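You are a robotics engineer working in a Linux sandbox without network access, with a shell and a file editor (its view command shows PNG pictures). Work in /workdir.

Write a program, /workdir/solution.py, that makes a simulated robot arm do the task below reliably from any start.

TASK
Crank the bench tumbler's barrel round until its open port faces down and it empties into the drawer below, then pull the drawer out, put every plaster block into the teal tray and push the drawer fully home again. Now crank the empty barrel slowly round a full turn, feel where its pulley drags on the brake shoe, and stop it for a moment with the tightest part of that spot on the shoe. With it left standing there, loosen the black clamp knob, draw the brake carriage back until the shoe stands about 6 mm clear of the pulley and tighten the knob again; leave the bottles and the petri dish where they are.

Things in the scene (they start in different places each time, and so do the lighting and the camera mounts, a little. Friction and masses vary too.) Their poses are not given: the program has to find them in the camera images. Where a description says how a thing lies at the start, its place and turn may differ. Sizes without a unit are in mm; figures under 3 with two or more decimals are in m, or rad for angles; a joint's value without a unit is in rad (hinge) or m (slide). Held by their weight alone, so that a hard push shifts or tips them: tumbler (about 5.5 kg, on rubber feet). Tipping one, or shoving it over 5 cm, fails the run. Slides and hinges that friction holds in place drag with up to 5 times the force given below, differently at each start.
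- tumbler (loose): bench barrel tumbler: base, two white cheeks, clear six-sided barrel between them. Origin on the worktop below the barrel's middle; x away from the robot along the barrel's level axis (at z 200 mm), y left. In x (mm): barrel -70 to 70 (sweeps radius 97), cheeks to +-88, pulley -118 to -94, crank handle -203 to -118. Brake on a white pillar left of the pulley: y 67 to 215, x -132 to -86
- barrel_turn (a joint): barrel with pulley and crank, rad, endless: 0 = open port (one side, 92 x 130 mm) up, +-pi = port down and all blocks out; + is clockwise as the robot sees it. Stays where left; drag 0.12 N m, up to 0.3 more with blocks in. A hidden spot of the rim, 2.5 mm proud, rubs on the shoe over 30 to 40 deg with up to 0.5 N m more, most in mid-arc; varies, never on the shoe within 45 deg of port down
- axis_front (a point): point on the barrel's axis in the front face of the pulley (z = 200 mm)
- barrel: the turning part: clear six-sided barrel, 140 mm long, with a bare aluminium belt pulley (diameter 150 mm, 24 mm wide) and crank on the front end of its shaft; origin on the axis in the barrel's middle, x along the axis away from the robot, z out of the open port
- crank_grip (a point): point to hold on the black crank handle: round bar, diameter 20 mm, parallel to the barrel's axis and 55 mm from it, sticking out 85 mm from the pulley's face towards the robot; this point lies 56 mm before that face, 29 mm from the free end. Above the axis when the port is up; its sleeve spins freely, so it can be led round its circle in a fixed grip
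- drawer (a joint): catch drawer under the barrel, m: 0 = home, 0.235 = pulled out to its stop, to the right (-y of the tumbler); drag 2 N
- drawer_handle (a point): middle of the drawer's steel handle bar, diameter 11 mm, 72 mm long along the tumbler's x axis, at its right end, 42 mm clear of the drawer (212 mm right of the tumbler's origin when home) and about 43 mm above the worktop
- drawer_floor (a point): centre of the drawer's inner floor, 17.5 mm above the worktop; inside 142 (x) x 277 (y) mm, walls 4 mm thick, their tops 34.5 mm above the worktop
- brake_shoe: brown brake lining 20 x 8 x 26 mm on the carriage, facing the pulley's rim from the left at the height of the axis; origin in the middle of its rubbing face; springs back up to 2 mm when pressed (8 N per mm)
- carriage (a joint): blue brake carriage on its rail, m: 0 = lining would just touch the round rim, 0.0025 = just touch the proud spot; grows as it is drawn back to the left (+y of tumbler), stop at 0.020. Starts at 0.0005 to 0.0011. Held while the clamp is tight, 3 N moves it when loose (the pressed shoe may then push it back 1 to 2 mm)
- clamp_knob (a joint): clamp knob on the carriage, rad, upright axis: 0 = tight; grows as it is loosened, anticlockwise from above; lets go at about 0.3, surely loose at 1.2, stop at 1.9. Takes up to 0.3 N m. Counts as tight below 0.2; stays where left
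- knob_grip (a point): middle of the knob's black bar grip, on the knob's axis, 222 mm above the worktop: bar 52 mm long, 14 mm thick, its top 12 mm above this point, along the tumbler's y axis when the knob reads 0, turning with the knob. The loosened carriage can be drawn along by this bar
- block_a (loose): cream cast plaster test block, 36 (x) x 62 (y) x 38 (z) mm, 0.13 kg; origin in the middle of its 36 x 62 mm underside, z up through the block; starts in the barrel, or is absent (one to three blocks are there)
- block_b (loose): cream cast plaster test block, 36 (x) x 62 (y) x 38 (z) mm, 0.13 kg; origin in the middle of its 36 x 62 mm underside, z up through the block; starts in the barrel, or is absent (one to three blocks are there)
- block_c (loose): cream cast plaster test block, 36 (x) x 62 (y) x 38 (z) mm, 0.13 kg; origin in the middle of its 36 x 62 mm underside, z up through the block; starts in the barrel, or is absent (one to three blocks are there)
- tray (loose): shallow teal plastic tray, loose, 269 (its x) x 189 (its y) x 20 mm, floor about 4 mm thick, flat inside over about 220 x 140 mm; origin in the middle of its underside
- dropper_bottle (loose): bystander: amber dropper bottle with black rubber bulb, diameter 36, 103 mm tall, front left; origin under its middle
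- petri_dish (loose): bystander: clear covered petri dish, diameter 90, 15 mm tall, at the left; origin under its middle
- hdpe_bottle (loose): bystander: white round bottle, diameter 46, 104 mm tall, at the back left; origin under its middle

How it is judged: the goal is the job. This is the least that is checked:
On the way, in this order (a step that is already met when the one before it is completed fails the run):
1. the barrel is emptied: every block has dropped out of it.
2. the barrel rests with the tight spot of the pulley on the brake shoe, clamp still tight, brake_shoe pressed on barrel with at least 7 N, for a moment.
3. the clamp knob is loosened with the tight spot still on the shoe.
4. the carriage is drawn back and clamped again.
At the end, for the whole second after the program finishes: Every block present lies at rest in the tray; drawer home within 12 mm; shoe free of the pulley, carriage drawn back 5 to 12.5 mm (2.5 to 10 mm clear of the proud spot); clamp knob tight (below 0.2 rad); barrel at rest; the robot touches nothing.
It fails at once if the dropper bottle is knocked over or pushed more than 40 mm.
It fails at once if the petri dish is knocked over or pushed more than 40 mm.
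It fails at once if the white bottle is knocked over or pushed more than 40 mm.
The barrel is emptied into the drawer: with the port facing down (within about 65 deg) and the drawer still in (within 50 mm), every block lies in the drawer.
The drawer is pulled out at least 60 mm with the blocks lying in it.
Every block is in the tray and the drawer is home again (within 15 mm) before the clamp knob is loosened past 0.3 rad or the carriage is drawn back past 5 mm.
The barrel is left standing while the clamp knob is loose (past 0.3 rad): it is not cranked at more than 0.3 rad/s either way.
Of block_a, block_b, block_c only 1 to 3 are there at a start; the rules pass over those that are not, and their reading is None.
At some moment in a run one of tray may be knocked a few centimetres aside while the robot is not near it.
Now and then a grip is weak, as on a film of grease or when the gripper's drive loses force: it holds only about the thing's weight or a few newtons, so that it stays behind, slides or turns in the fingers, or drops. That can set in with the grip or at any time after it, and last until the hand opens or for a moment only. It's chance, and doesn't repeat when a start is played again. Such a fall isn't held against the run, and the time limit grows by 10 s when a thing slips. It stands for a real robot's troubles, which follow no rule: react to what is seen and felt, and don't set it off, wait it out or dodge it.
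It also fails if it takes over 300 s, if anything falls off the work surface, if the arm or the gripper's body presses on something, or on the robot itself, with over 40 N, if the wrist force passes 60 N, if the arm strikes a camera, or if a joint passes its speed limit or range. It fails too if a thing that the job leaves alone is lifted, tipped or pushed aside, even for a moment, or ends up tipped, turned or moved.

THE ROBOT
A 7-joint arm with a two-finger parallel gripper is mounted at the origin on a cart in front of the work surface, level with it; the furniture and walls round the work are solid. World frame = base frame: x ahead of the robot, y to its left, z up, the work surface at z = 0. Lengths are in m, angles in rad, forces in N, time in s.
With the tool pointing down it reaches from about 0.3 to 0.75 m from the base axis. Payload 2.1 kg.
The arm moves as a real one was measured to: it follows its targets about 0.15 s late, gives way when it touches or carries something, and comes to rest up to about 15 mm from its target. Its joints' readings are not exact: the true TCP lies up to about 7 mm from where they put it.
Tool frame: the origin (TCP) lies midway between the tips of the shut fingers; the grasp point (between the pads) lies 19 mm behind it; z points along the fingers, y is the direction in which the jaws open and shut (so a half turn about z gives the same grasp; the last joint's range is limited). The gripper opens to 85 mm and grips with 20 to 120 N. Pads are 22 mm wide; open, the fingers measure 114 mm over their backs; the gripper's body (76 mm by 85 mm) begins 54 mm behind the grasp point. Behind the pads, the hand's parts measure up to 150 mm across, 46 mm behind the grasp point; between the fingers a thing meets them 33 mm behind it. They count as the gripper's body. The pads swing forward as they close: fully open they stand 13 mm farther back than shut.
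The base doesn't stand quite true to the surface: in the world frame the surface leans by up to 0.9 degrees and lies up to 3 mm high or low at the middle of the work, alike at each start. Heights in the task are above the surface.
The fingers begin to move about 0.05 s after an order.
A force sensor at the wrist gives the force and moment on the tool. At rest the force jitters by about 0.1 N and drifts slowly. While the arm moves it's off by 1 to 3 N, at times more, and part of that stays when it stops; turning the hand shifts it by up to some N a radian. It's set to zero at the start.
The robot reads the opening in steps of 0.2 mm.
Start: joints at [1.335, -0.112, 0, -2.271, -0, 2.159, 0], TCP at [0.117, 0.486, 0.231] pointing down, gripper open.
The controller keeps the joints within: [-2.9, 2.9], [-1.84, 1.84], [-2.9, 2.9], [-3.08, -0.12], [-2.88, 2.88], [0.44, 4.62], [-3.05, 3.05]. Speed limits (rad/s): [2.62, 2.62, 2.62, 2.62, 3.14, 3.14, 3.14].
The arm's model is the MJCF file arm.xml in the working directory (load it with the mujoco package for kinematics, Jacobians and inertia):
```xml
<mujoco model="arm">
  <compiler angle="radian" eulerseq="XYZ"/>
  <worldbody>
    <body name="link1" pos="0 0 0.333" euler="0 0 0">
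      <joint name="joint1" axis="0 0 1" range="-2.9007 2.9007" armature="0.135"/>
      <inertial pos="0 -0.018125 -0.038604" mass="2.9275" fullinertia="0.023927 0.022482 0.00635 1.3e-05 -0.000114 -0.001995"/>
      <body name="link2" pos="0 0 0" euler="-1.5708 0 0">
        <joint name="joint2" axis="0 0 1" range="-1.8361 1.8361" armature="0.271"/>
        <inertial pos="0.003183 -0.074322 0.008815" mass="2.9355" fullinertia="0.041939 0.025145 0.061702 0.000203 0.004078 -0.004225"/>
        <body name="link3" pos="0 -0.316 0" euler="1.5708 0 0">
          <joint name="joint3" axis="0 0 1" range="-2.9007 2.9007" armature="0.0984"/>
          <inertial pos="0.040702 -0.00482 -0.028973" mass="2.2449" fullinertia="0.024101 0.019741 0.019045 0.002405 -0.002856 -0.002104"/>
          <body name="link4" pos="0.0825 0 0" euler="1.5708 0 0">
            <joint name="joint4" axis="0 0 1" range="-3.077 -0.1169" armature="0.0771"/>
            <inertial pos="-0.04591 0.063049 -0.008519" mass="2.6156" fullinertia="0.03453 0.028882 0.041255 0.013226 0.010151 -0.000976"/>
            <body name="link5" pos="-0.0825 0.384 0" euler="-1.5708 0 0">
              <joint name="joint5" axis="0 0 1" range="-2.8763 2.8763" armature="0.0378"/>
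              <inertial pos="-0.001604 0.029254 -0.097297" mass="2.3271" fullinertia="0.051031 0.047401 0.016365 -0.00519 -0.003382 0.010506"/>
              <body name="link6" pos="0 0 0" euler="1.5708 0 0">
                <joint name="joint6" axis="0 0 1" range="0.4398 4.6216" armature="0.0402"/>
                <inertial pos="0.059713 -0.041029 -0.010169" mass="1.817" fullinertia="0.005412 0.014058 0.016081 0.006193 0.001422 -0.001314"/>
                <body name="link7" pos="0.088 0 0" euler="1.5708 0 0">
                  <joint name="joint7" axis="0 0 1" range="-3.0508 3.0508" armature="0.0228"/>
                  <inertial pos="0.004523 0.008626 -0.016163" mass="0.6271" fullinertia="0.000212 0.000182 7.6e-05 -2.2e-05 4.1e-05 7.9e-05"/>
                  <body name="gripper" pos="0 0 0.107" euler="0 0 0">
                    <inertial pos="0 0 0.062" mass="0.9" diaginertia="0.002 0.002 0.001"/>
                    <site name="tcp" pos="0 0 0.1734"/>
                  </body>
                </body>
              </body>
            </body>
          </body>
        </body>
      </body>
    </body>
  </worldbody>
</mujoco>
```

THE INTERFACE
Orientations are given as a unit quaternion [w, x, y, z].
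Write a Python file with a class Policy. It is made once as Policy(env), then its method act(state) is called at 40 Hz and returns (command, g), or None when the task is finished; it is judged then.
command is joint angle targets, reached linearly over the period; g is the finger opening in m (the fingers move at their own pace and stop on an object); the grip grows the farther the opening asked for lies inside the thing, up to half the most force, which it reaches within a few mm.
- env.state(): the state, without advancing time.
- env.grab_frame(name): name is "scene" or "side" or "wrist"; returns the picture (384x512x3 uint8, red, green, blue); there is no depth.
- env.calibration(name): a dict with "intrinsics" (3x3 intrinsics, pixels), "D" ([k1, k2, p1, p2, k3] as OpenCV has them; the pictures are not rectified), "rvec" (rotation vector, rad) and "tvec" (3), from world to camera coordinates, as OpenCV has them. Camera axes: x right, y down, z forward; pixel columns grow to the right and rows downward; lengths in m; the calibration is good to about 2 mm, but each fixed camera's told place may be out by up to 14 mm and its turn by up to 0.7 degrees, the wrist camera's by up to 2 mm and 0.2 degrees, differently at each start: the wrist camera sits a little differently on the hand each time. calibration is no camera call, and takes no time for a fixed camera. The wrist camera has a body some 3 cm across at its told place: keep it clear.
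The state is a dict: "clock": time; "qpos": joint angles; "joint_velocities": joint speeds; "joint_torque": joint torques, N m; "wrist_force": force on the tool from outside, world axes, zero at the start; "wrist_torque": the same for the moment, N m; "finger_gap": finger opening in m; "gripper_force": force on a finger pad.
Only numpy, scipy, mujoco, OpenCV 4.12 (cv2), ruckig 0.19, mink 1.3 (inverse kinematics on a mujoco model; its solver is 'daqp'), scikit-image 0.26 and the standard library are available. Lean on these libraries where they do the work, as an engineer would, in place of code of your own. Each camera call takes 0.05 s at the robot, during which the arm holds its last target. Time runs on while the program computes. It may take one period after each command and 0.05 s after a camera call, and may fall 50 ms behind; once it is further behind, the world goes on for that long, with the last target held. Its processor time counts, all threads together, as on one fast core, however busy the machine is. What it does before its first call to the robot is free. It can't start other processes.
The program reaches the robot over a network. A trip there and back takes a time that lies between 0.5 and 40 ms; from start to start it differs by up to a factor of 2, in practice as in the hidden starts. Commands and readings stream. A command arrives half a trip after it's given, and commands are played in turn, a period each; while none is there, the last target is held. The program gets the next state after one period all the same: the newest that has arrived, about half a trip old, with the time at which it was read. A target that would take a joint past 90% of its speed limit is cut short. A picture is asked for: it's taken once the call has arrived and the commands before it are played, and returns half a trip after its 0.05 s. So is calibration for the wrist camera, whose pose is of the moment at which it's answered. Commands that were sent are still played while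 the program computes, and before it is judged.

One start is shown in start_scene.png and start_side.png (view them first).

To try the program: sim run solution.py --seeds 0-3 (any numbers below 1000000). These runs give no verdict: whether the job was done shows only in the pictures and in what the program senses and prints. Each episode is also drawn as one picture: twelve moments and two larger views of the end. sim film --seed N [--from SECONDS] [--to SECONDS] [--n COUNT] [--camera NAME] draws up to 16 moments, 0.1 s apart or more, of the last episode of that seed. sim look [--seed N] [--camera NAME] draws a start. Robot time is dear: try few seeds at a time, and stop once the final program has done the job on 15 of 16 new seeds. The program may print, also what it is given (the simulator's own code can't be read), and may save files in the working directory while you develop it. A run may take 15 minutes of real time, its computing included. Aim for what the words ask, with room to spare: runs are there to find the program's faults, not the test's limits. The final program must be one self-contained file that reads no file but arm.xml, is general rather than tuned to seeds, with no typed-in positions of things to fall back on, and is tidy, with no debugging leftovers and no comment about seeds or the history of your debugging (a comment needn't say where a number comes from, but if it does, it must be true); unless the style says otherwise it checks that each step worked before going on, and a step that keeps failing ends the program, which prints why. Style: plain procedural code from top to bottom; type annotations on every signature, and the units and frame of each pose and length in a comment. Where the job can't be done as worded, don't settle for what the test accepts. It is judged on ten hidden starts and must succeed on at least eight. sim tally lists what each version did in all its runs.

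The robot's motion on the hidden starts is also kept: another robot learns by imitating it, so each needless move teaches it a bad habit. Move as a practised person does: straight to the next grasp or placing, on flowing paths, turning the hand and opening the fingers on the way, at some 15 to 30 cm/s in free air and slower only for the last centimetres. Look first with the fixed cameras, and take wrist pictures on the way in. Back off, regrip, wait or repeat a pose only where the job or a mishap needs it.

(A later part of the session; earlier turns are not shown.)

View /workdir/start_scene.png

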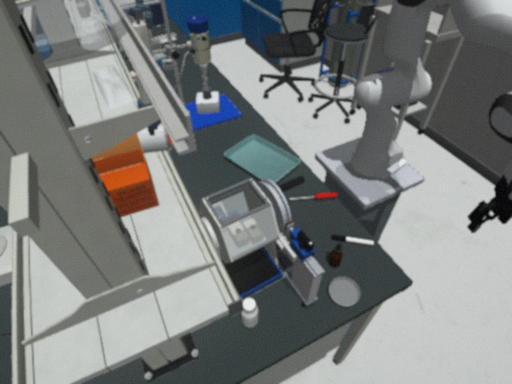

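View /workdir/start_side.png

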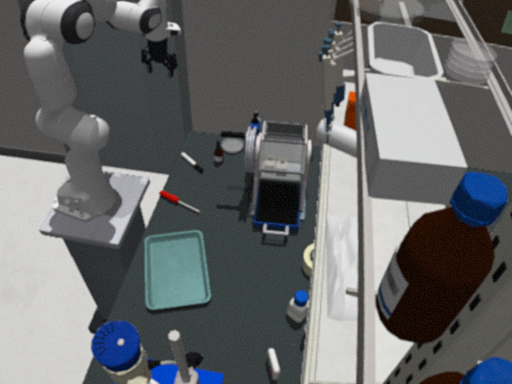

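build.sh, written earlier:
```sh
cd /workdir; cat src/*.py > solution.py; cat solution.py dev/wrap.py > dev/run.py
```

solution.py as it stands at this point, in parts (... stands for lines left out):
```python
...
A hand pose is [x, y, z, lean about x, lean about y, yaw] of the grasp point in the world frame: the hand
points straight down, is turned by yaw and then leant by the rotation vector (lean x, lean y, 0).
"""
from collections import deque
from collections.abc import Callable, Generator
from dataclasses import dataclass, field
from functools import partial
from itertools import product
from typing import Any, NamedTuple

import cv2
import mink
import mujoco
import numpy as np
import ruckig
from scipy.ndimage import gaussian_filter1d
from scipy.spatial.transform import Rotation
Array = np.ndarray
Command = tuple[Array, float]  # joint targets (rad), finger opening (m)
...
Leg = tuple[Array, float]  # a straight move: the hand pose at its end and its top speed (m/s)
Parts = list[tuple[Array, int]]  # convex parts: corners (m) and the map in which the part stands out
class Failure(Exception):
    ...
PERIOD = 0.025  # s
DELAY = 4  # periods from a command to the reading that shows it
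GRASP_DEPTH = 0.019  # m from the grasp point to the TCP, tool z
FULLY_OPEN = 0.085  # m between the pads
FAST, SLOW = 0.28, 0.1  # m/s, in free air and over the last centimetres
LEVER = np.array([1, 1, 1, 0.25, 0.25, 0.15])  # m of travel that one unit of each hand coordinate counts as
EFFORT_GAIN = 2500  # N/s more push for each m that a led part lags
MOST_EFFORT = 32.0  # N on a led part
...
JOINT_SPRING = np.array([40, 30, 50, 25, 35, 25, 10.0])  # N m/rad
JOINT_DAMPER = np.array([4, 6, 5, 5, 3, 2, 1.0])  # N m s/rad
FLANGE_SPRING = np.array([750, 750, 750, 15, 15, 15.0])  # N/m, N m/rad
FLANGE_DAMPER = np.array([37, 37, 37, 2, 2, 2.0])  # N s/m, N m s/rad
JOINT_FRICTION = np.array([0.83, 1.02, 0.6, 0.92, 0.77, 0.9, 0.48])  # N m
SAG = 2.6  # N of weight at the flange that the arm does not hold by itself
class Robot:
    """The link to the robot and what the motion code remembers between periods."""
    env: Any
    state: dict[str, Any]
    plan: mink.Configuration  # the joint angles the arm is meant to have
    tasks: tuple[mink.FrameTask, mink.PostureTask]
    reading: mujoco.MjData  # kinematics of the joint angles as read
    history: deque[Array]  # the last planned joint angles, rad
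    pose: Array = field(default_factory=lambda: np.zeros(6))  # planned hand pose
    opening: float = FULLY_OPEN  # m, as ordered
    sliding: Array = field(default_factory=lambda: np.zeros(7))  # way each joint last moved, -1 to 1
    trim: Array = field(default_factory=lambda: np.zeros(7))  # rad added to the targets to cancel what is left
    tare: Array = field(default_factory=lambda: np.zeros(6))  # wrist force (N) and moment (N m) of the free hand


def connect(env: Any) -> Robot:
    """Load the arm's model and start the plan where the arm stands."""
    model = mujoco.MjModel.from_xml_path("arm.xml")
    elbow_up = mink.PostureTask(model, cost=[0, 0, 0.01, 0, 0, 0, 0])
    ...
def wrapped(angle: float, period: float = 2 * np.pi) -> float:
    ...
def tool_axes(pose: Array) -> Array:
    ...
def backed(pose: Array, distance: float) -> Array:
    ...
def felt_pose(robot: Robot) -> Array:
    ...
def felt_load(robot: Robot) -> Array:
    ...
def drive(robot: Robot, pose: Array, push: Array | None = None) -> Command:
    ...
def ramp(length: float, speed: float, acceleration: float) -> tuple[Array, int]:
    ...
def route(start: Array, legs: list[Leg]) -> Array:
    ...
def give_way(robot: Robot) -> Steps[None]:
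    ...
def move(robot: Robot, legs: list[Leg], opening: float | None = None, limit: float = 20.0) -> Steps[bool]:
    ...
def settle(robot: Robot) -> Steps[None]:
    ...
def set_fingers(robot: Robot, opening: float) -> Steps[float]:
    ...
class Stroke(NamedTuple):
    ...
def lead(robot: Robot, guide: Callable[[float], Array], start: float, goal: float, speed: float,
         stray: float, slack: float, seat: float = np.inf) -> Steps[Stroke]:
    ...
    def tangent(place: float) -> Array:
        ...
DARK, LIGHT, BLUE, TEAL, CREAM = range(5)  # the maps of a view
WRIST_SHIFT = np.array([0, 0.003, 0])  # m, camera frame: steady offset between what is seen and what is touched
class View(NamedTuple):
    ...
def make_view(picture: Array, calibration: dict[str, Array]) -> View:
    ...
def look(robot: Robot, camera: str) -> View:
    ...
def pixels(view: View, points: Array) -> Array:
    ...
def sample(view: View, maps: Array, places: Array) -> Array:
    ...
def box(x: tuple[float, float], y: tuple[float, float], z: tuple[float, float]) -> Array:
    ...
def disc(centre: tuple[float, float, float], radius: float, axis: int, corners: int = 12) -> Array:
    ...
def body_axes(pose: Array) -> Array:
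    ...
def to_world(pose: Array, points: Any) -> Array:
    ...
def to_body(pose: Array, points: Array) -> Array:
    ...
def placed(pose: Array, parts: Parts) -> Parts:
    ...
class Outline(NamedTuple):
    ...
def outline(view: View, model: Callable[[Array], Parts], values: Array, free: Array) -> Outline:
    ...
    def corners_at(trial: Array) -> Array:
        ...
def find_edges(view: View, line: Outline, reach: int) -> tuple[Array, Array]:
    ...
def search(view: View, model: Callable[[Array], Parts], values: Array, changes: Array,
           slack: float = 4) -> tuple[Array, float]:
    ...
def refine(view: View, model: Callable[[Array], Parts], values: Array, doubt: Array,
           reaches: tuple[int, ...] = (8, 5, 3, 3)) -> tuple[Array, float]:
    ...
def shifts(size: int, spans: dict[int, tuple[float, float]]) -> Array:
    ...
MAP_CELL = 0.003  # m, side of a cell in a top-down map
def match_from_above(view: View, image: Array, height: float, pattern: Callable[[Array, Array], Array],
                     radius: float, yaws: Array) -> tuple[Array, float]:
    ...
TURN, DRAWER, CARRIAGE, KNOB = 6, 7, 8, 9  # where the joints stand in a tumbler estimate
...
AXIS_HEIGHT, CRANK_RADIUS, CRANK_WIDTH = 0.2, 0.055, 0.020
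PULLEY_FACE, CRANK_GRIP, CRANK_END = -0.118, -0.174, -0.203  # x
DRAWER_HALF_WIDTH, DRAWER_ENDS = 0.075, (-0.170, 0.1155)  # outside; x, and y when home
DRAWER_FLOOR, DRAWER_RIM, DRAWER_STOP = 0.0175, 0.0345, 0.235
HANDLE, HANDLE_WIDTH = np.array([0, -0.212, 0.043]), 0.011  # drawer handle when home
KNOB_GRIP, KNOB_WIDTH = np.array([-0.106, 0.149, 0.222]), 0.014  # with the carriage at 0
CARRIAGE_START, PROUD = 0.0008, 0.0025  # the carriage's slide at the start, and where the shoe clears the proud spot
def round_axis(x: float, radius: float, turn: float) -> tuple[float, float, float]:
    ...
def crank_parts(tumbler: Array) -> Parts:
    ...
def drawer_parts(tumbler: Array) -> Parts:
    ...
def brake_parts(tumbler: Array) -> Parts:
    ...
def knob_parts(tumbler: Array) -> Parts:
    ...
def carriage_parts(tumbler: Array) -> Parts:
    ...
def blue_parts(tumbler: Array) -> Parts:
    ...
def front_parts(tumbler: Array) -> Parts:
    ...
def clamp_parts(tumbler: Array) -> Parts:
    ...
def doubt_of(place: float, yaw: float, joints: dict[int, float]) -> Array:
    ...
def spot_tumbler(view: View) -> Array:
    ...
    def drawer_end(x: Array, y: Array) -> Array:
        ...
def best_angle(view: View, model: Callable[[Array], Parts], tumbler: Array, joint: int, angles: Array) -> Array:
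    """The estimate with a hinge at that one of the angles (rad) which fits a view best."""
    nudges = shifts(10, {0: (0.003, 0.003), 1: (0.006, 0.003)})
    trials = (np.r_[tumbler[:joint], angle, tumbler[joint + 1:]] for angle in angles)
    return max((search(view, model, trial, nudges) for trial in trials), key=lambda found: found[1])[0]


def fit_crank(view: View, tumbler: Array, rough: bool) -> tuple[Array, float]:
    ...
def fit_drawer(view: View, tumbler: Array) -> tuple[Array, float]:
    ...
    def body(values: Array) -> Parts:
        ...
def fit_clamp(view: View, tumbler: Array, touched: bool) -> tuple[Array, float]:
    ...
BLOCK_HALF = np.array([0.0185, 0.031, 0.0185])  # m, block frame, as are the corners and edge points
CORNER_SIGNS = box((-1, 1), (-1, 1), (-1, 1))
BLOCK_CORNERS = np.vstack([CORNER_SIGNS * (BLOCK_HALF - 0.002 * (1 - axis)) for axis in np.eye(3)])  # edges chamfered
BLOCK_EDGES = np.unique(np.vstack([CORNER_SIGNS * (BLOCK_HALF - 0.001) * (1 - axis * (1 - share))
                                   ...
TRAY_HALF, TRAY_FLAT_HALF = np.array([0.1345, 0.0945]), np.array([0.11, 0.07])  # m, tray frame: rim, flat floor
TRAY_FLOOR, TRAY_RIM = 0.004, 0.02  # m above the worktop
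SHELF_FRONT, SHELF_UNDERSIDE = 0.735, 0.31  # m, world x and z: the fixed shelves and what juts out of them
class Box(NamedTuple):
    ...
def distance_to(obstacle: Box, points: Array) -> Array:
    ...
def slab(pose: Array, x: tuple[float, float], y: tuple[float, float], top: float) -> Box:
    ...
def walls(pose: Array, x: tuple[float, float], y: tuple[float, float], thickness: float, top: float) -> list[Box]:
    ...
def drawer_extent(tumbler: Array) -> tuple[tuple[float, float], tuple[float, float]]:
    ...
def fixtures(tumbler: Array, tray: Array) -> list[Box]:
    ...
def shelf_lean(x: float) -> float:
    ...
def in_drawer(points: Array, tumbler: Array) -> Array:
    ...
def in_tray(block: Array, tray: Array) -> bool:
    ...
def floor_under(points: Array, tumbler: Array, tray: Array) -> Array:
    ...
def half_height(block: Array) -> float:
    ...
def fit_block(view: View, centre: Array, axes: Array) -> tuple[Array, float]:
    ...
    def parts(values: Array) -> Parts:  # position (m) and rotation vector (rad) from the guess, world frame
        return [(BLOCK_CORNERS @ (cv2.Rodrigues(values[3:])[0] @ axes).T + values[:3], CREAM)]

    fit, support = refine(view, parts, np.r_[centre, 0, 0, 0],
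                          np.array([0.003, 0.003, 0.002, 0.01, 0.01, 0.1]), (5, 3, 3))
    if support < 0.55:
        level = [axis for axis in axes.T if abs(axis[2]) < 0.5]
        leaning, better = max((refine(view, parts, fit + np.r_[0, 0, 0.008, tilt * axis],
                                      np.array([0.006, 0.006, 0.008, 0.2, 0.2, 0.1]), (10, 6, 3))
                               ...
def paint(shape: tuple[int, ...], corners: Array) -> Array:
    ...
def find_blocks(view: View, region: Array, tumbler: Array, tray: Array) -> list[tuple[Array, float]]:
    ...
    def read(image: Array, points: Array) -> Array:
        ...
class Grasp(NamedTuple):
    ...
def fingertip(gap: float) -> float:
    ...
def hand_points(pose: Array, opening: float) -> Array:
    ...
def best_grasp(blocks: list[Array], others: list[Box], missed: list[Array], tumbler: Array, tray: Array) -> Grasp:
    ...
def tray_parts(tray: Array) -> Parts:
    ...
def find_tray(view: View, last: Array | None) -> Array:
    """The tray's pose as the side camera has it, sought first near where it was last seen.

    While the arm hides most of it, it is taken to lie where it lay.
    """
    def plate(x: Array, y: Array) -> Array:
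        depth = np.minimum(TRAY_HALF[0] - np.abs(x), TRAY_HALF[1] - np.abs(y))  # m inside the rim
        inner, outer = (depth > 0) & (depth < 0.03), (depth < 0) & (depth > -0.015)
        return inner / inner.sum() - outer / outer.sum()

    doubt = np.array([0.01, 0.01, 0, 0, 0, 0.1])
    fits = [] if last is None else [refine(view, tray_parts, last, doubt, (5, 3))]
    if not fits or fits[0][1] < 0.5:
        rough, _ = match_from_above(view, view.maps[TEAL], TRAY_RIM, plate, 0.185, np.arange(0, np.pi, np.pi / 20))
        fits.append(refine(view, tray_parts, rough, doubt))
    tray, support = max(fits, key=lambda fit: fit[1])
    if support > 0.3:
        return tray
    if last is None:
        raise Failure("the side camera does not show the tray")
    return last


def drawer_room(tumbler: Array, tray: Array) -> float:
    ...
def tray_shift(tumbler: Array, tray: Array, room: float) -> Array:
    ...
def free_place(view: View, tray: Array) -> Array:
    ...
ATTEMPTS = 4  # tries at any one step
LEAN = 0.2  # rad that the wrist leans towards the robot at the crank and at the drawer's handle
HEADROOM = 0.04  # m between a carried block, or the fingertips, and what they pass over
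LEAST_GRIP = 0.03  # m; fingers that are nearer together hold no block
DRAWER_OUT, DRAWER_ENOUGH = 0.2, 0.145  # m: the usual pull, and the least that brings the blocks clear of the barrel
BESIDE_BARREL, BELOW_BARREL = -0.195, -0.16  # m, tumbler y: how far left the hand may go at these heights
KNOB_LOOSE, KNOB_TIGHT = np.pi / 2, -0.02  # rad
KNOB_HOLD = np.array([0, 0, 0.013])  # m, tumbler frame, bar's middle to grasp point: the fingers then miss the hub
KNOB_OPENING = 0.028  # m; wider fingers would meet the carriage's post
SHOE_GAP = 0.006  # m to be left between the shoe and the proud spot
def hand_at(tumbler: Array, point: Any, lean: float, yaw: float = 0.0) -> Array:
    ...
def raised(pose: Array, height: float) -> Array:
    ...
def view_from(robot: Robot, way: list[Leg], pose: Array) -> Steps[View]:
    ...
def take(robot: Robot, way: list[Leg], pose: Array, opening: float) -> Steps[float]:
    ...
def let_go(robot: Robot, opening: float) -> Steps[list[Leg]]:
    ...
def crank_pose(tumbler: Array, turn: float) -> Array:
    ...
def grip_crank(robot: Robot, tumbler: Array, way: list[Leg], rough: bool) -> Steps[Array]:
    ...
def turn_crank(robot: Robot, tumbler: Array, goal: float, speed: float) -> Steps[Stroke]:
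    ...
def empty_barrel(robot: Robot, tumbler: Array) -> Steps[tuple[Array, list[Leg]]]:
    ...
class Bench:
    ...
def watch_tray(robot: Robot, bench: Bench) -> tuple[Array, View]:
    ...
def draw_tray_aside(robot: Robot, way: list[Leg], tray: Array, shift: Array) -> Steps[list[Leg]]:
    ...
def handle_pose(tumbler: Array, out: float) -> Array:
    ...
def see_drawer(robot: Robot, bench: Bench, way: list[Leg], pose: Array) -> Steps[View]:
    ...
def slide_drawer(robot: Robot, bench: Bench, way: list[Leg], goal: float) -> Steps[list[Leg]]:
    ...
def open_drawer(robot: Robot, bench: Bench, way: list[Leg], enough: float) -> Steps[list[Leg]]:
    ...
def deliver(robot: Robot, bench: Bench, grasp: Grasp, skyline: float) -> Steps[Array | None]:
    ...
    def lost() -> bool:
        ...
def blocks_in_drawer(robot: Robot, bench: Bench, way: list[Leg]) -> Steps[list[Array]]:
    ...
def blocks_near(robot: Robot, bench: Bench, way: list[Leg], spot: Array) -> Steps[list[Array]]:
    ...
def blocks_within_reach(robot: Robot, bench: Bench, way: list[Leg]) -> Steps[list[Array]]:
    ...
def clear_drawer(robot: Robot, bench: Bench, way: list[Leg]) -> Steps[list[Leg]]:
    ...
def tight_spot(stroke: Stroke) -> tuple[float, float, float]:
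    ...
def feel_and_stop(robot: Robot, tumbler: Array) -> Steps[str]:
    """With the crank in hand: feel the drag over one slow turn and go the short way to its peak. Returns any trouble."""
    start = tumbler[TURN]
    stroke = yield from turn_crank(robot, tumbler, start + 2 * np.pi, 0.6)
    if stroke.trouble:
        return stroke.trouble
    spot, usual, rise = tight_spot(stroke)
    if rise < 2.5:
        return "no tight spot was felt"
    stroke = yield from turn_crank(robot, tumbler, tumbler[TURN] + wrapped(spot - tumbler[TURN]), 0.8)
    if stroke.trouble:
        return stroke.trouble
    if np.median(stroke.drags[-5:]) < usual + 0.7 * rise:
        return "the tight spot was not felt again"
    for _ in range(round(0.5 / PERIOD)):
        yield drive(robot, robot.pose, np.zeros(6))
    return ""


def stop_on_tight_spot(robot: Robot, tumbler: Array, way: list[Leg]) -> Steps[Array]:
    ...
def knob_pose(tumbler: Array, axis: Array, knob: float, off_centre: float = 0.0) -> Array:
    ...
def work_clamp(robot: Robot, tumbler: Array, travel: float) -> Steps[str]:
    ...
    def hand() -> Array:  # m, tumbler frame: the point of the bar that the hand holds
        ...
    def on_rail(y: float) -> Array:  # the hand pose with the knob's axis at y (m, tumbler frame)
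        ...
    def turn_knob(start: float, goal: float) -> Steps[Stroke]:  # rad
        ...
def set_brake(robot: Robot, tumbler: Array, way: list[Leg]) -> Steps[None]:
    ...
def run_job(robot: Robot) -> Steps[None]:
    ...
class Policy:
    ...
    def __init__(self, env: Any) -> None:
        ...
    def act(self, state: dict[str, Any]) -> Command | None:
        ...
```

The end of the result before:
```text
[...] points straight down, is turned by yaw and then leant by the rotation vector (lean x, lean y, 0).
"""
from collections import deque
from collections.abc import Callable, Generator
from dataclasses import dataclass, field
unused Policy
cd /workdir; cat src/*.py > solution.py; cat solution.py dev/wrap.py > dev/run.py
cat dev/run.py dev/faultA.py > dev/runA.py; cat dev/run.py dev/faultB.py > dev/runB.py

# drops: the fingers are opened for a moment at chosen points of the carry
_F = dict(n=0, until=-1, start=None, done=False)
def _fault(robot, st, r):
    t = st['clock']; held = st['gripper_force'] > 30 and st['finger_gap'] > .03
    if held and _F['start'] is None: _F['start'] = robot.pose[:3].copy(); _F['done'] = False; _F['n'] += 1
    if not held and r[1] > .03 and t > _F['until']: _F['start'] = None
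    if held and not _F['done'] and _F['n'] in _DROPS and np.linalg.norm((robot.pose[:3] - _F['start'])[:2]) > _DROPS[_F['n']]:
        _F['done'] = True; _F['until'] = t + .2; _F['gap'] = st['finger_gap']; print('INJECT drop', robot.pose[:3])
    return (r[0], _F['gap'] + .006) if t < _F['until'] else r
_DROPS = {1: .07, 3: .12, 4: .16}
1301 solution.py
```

```bash
cd /workdir && python - <<'E'
def sub(fn, pairs):
    s=open(fn).read()
    for a,b in pairs:
        assert a in s,(fn,a)
        s=s.replace(a,b)
    open(fn,'w').write(s)
sub('src/10_head.py',[("from itertools import product\n","from itertools import product\nfrom operator import itemgetter\n")])
sub('src/20_arm.py',[("lambda: np.zeros(6)","partial(np.zeros, 6)"),("lambda: np.zeros(7)","partial(np.zeros, 7)"),
("  # wrist force (N) and moment (N m) of the free hand","  # force (N) and moment (N m) on the free hand")])
sub('src/30_vision.py',[("key=lambda found: found[1]","key=itemgetter(1)")])
sub('src/40_blocks.py',[("key=lambda found: found[1]","key=itemgetter(1)"),("key=lambda fit: fit[1]","key=itemgetter(1)")])
sub('src/50_job.py',[("With the crank in hand: feel the drag over one slow turn and go the short way to its peak. Returns any trouble.","With the crank in hand: feel the drag over one slow turn, then go to its peak. Returns any trouble.")])
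E
sh dev/build.sh; awk 'length>120{print FILENAME": "FNR": "$0}' solution.py
(cat dev/runA.py; echo "DRAWER_OUT = DRAWER_ENOUGH = 0.09"; echo "_DROPS = {1: .10, 3: .05}") > dev/runC.py
sim run dev/runC.py --seeds 17
```

```text
seed 17: ran (82.27 s, 0.59 s of it while the program computed)
  peaks (forces smoothed over 0.04 s; joint_speed as a share of its limit): {'wrist_N': 17.68, 'joint_speed': 0.57}
  printed:
    log 57144
    [26.9] INJECT drop [ 0.484  -0.1717  0.1167]
    [27.5] A block was missed or slipped out of the fingers.
    [37.9] INJECT drop [ 0.6041 -0.1407  0.1166]
    [38.5] A block was missed or slipped out of the fingers.
    [80.7] Done: the shoe stands 5.7 mm clear and the knob reads -0.00 rad.
seed 17 drawn, picture: /workdir/pics/film_28_17.png
1 run
```

```bash
cd /workdir/dev && python show.py 57144
```

View /tmp/a.png

```text
  0.0 spot_tumbler pic 0 [ 0.605   0.063   0.      0.      0.     -0.      0.      0.      0.0008  0.    ] 0.08s
  2.7 fit_crank pic 1 [ 0.6177  0.0604  0.003  -0.0039 -0.0009 -0.0309 -0.0411  0.      0.0008  0.    ] 0.75 0.36s
  4.6 lead -0.041->3.142 end 3.1780 '' dur 3.0 drag med 5.3 max 18.1
  7.9 find_tray pic 2 [ 0.3925 -0.2023  0.      0.      0.      0.5895] 0.07s
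  7.9 tray_shift pic 2 [-0.055  0.     0.   ] 0.01s
 11.7 find_tray pic 3 [ 0.3418 -0.2398  0.      0.      0.      0.5631] 0.10s
 14.0 fit_drawer pic 4 [ 0.6193  0.0601  0.0011 -0.0035 -0.0009 -0.0271  3.178  -0.0102  0.0008  0.    ] 0.5057471264367817 0.02s
 15.6 lead 0.000->0.090 end 0.0933 '' dur 1.2 drag med 4.4 max 8.0
 18.5 fit_drawer pic 5 [ 0.619   0.0703  0.0011 -0.0047 -0.0011 -0.0276  3.178   0.097   0.0008  0.    ] 0.7090909090909091 0.02s
 18.5 blocks pic 5 [([0.656, -0.063, 0.038, 0.0, -0.0, -0.02], 0.65), ([0.575, -0.061, 0.037, 0.0, -0.001, -0.033], 0.88)] 0.05s
 18.5 find_tray pic 6 [ 0.3401 -0.2404  0.      0.      0.      0.5525] 0.00s
 19.7 fit_drawer pic 7 [ 0.6202  0.0702 -0.     -0.0038 -0.0008 -0.0263  3.178   0.0958  0.0008  0.    ] 0.5057471264367817 0.02s
 21.2 lead 0.096->0.145 end 0.1489 '' dur 0.9 drag med 4.7 max 7.5
 24.1 fit_drawer pic 8 [ 0.6193  0.0701  0.0004 -0.0048 -0.0005 -0.029   3.178   0.1531  0.0008  0.    ] 0.7151515151515152 0.02s
 24.1 blocks pic 8 [([0.654, -0.119, 0.037, 0.0, -0.001, -0.012], 0.83), ([0.573, -0.116, 0.037, 0.0, -0.002, -0.016], 0.96)] 0.02s
 24.1 grasp [ 0.5728 -0.1161  0.0395 -0.     -0.     -0.0162] 0.062 0.084 0.03s
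 25.8 find_tray pic 9 [ 0.3175 -0.2695  0.      0.      0.      0.5689] 0.07s
 25.8 free_place pic 9 [0.068 0.    0.004] 0.00s
 28.7 find_tray pic 11 [ 0.318  -0.2693  0.      0.      0.      0.561 ] 0.01s
 28.7 blocks pic 11 [([0.473, -0.199, 0.02, -0.0, 0.0, 0.526], 0.71)] 0.03s
 28.7 grasp [ 0.4732 -0.1989  0.023   0.     -0.      0.5259] 0.062 0.084 0.01s
 30.9 find_tray pic 12 [ 0.3178 -0.27    0.      0.      0.      0.5526] 0.00s
 30.9 free_place pic 12 [-0.008 -0.015  0.004] 0.00s
 33.5 find_tray pic 13 [ 0.3183 -0.2701  0.      0.      0.      0.5569] 0.00s
 33.5 grasp [ 0.6538 -0.1192  0.0396 -0.002  -0.1764 -0.0115] 0.062 0.084 0.01s
 37.1 find_tray pic 14 [ 0.3181 -0.2694  0.      0.      0.      0.5527] 0.00s
 37.1 free_place pic 14 [0.068 0.    0.004] 0.00s
 39.7 find_tray pic 16 [ 0.3177 -0.2699  0.      0.      0.      0.5553] 0.00s
 39.7 blocks pic 16 [([0.586, -0.151, 0.038, 0.0, 0.0, -0.048], 0.83)] 0.02s
 40.8 fit_drawer pic 17 [ 0.6195  0.0701 -0.0004 -0.0057 -0.0002 -0.0297  3.178   0.1532  0.0008  0.    ] 0.7454545454545455 0.01s
 40.8 blocks pic 17 [([0.587, -0.147, 0.037, 0.0, -0.0, 3.057], 0.82)] 0.02s
 40.8 grasp [ 0.5866 -0.1472  0.0396 -0.     -0.     -0.0842] 0.062 0.084 0.01s
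 42.5 find_tray pic 18 [ 0.3179 -0.2695  0.      0.      0.      0.5603] 0.00s
 42.5 free_place pic 18 [0.068 0.    0.004] 0.00s
 45.4 find_tray pic 19 [ 0.3181 -0.2701  0.      0.      0.      0.555 ] 0.01s
 47.2 fit_drawer pic 20 [ 0.6213  0.07   -0.0013 -0.0049  0.0001 -0.026   3.178   0.1516  0.0008  0.    ] 0.5402298850574713 0.02s
 48.8 lead 0.152->-0.007 end -0.0036 '' dur 1.5 drag med 5.8 max 17.6
 52.9 fit_crank pic 21 [ 0.6174  0.0657  0.0027 -0.0048 -0.0007 -0.02    3.0189  0.      0.0008  0.    ] 0.5909090909090909 0.16s
 54.6 lead 3.019->9.302 end 9.3139 '' dur 11.0 drag med 4.0 max 15.4
 65.6 tight_spot pic 21 6.742273223584274 4.022681997635853 10.721884398659803 0.00s
 65.6 lead 9.314->6.742 end 6.7785 '' dur 4.2 drag med 4.2 max 15.3
 72.7 fit_clamp pic 22 [ 0.6177  0.0652  0.0023 -0.0058 -0.0004 -0.0206  6.7785  0.      0.0008 -0.0002] 0.5225806451612903 0.05s
 74.1 lead -0.000->1.571 end 1.5728 '' dur 1.9 drag med 1.1 max 1.3
 75.9 lead 0.150->0.159 end 0.1585 '' dur 1.6 drag med 8.0 max 12.0
 77.5 lead 1.573->-0.020 end -0.0158 '' dur 1.9 drag med 1.3 max 2.4
 80.7 fit_clamp pic 23 [ 0.6177  0.0652  0.0023 -0.006  -0.0001 -0.0206  6.7785  0.      0.0082 -0.0046] 0.4779874213836478 0.06s
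```

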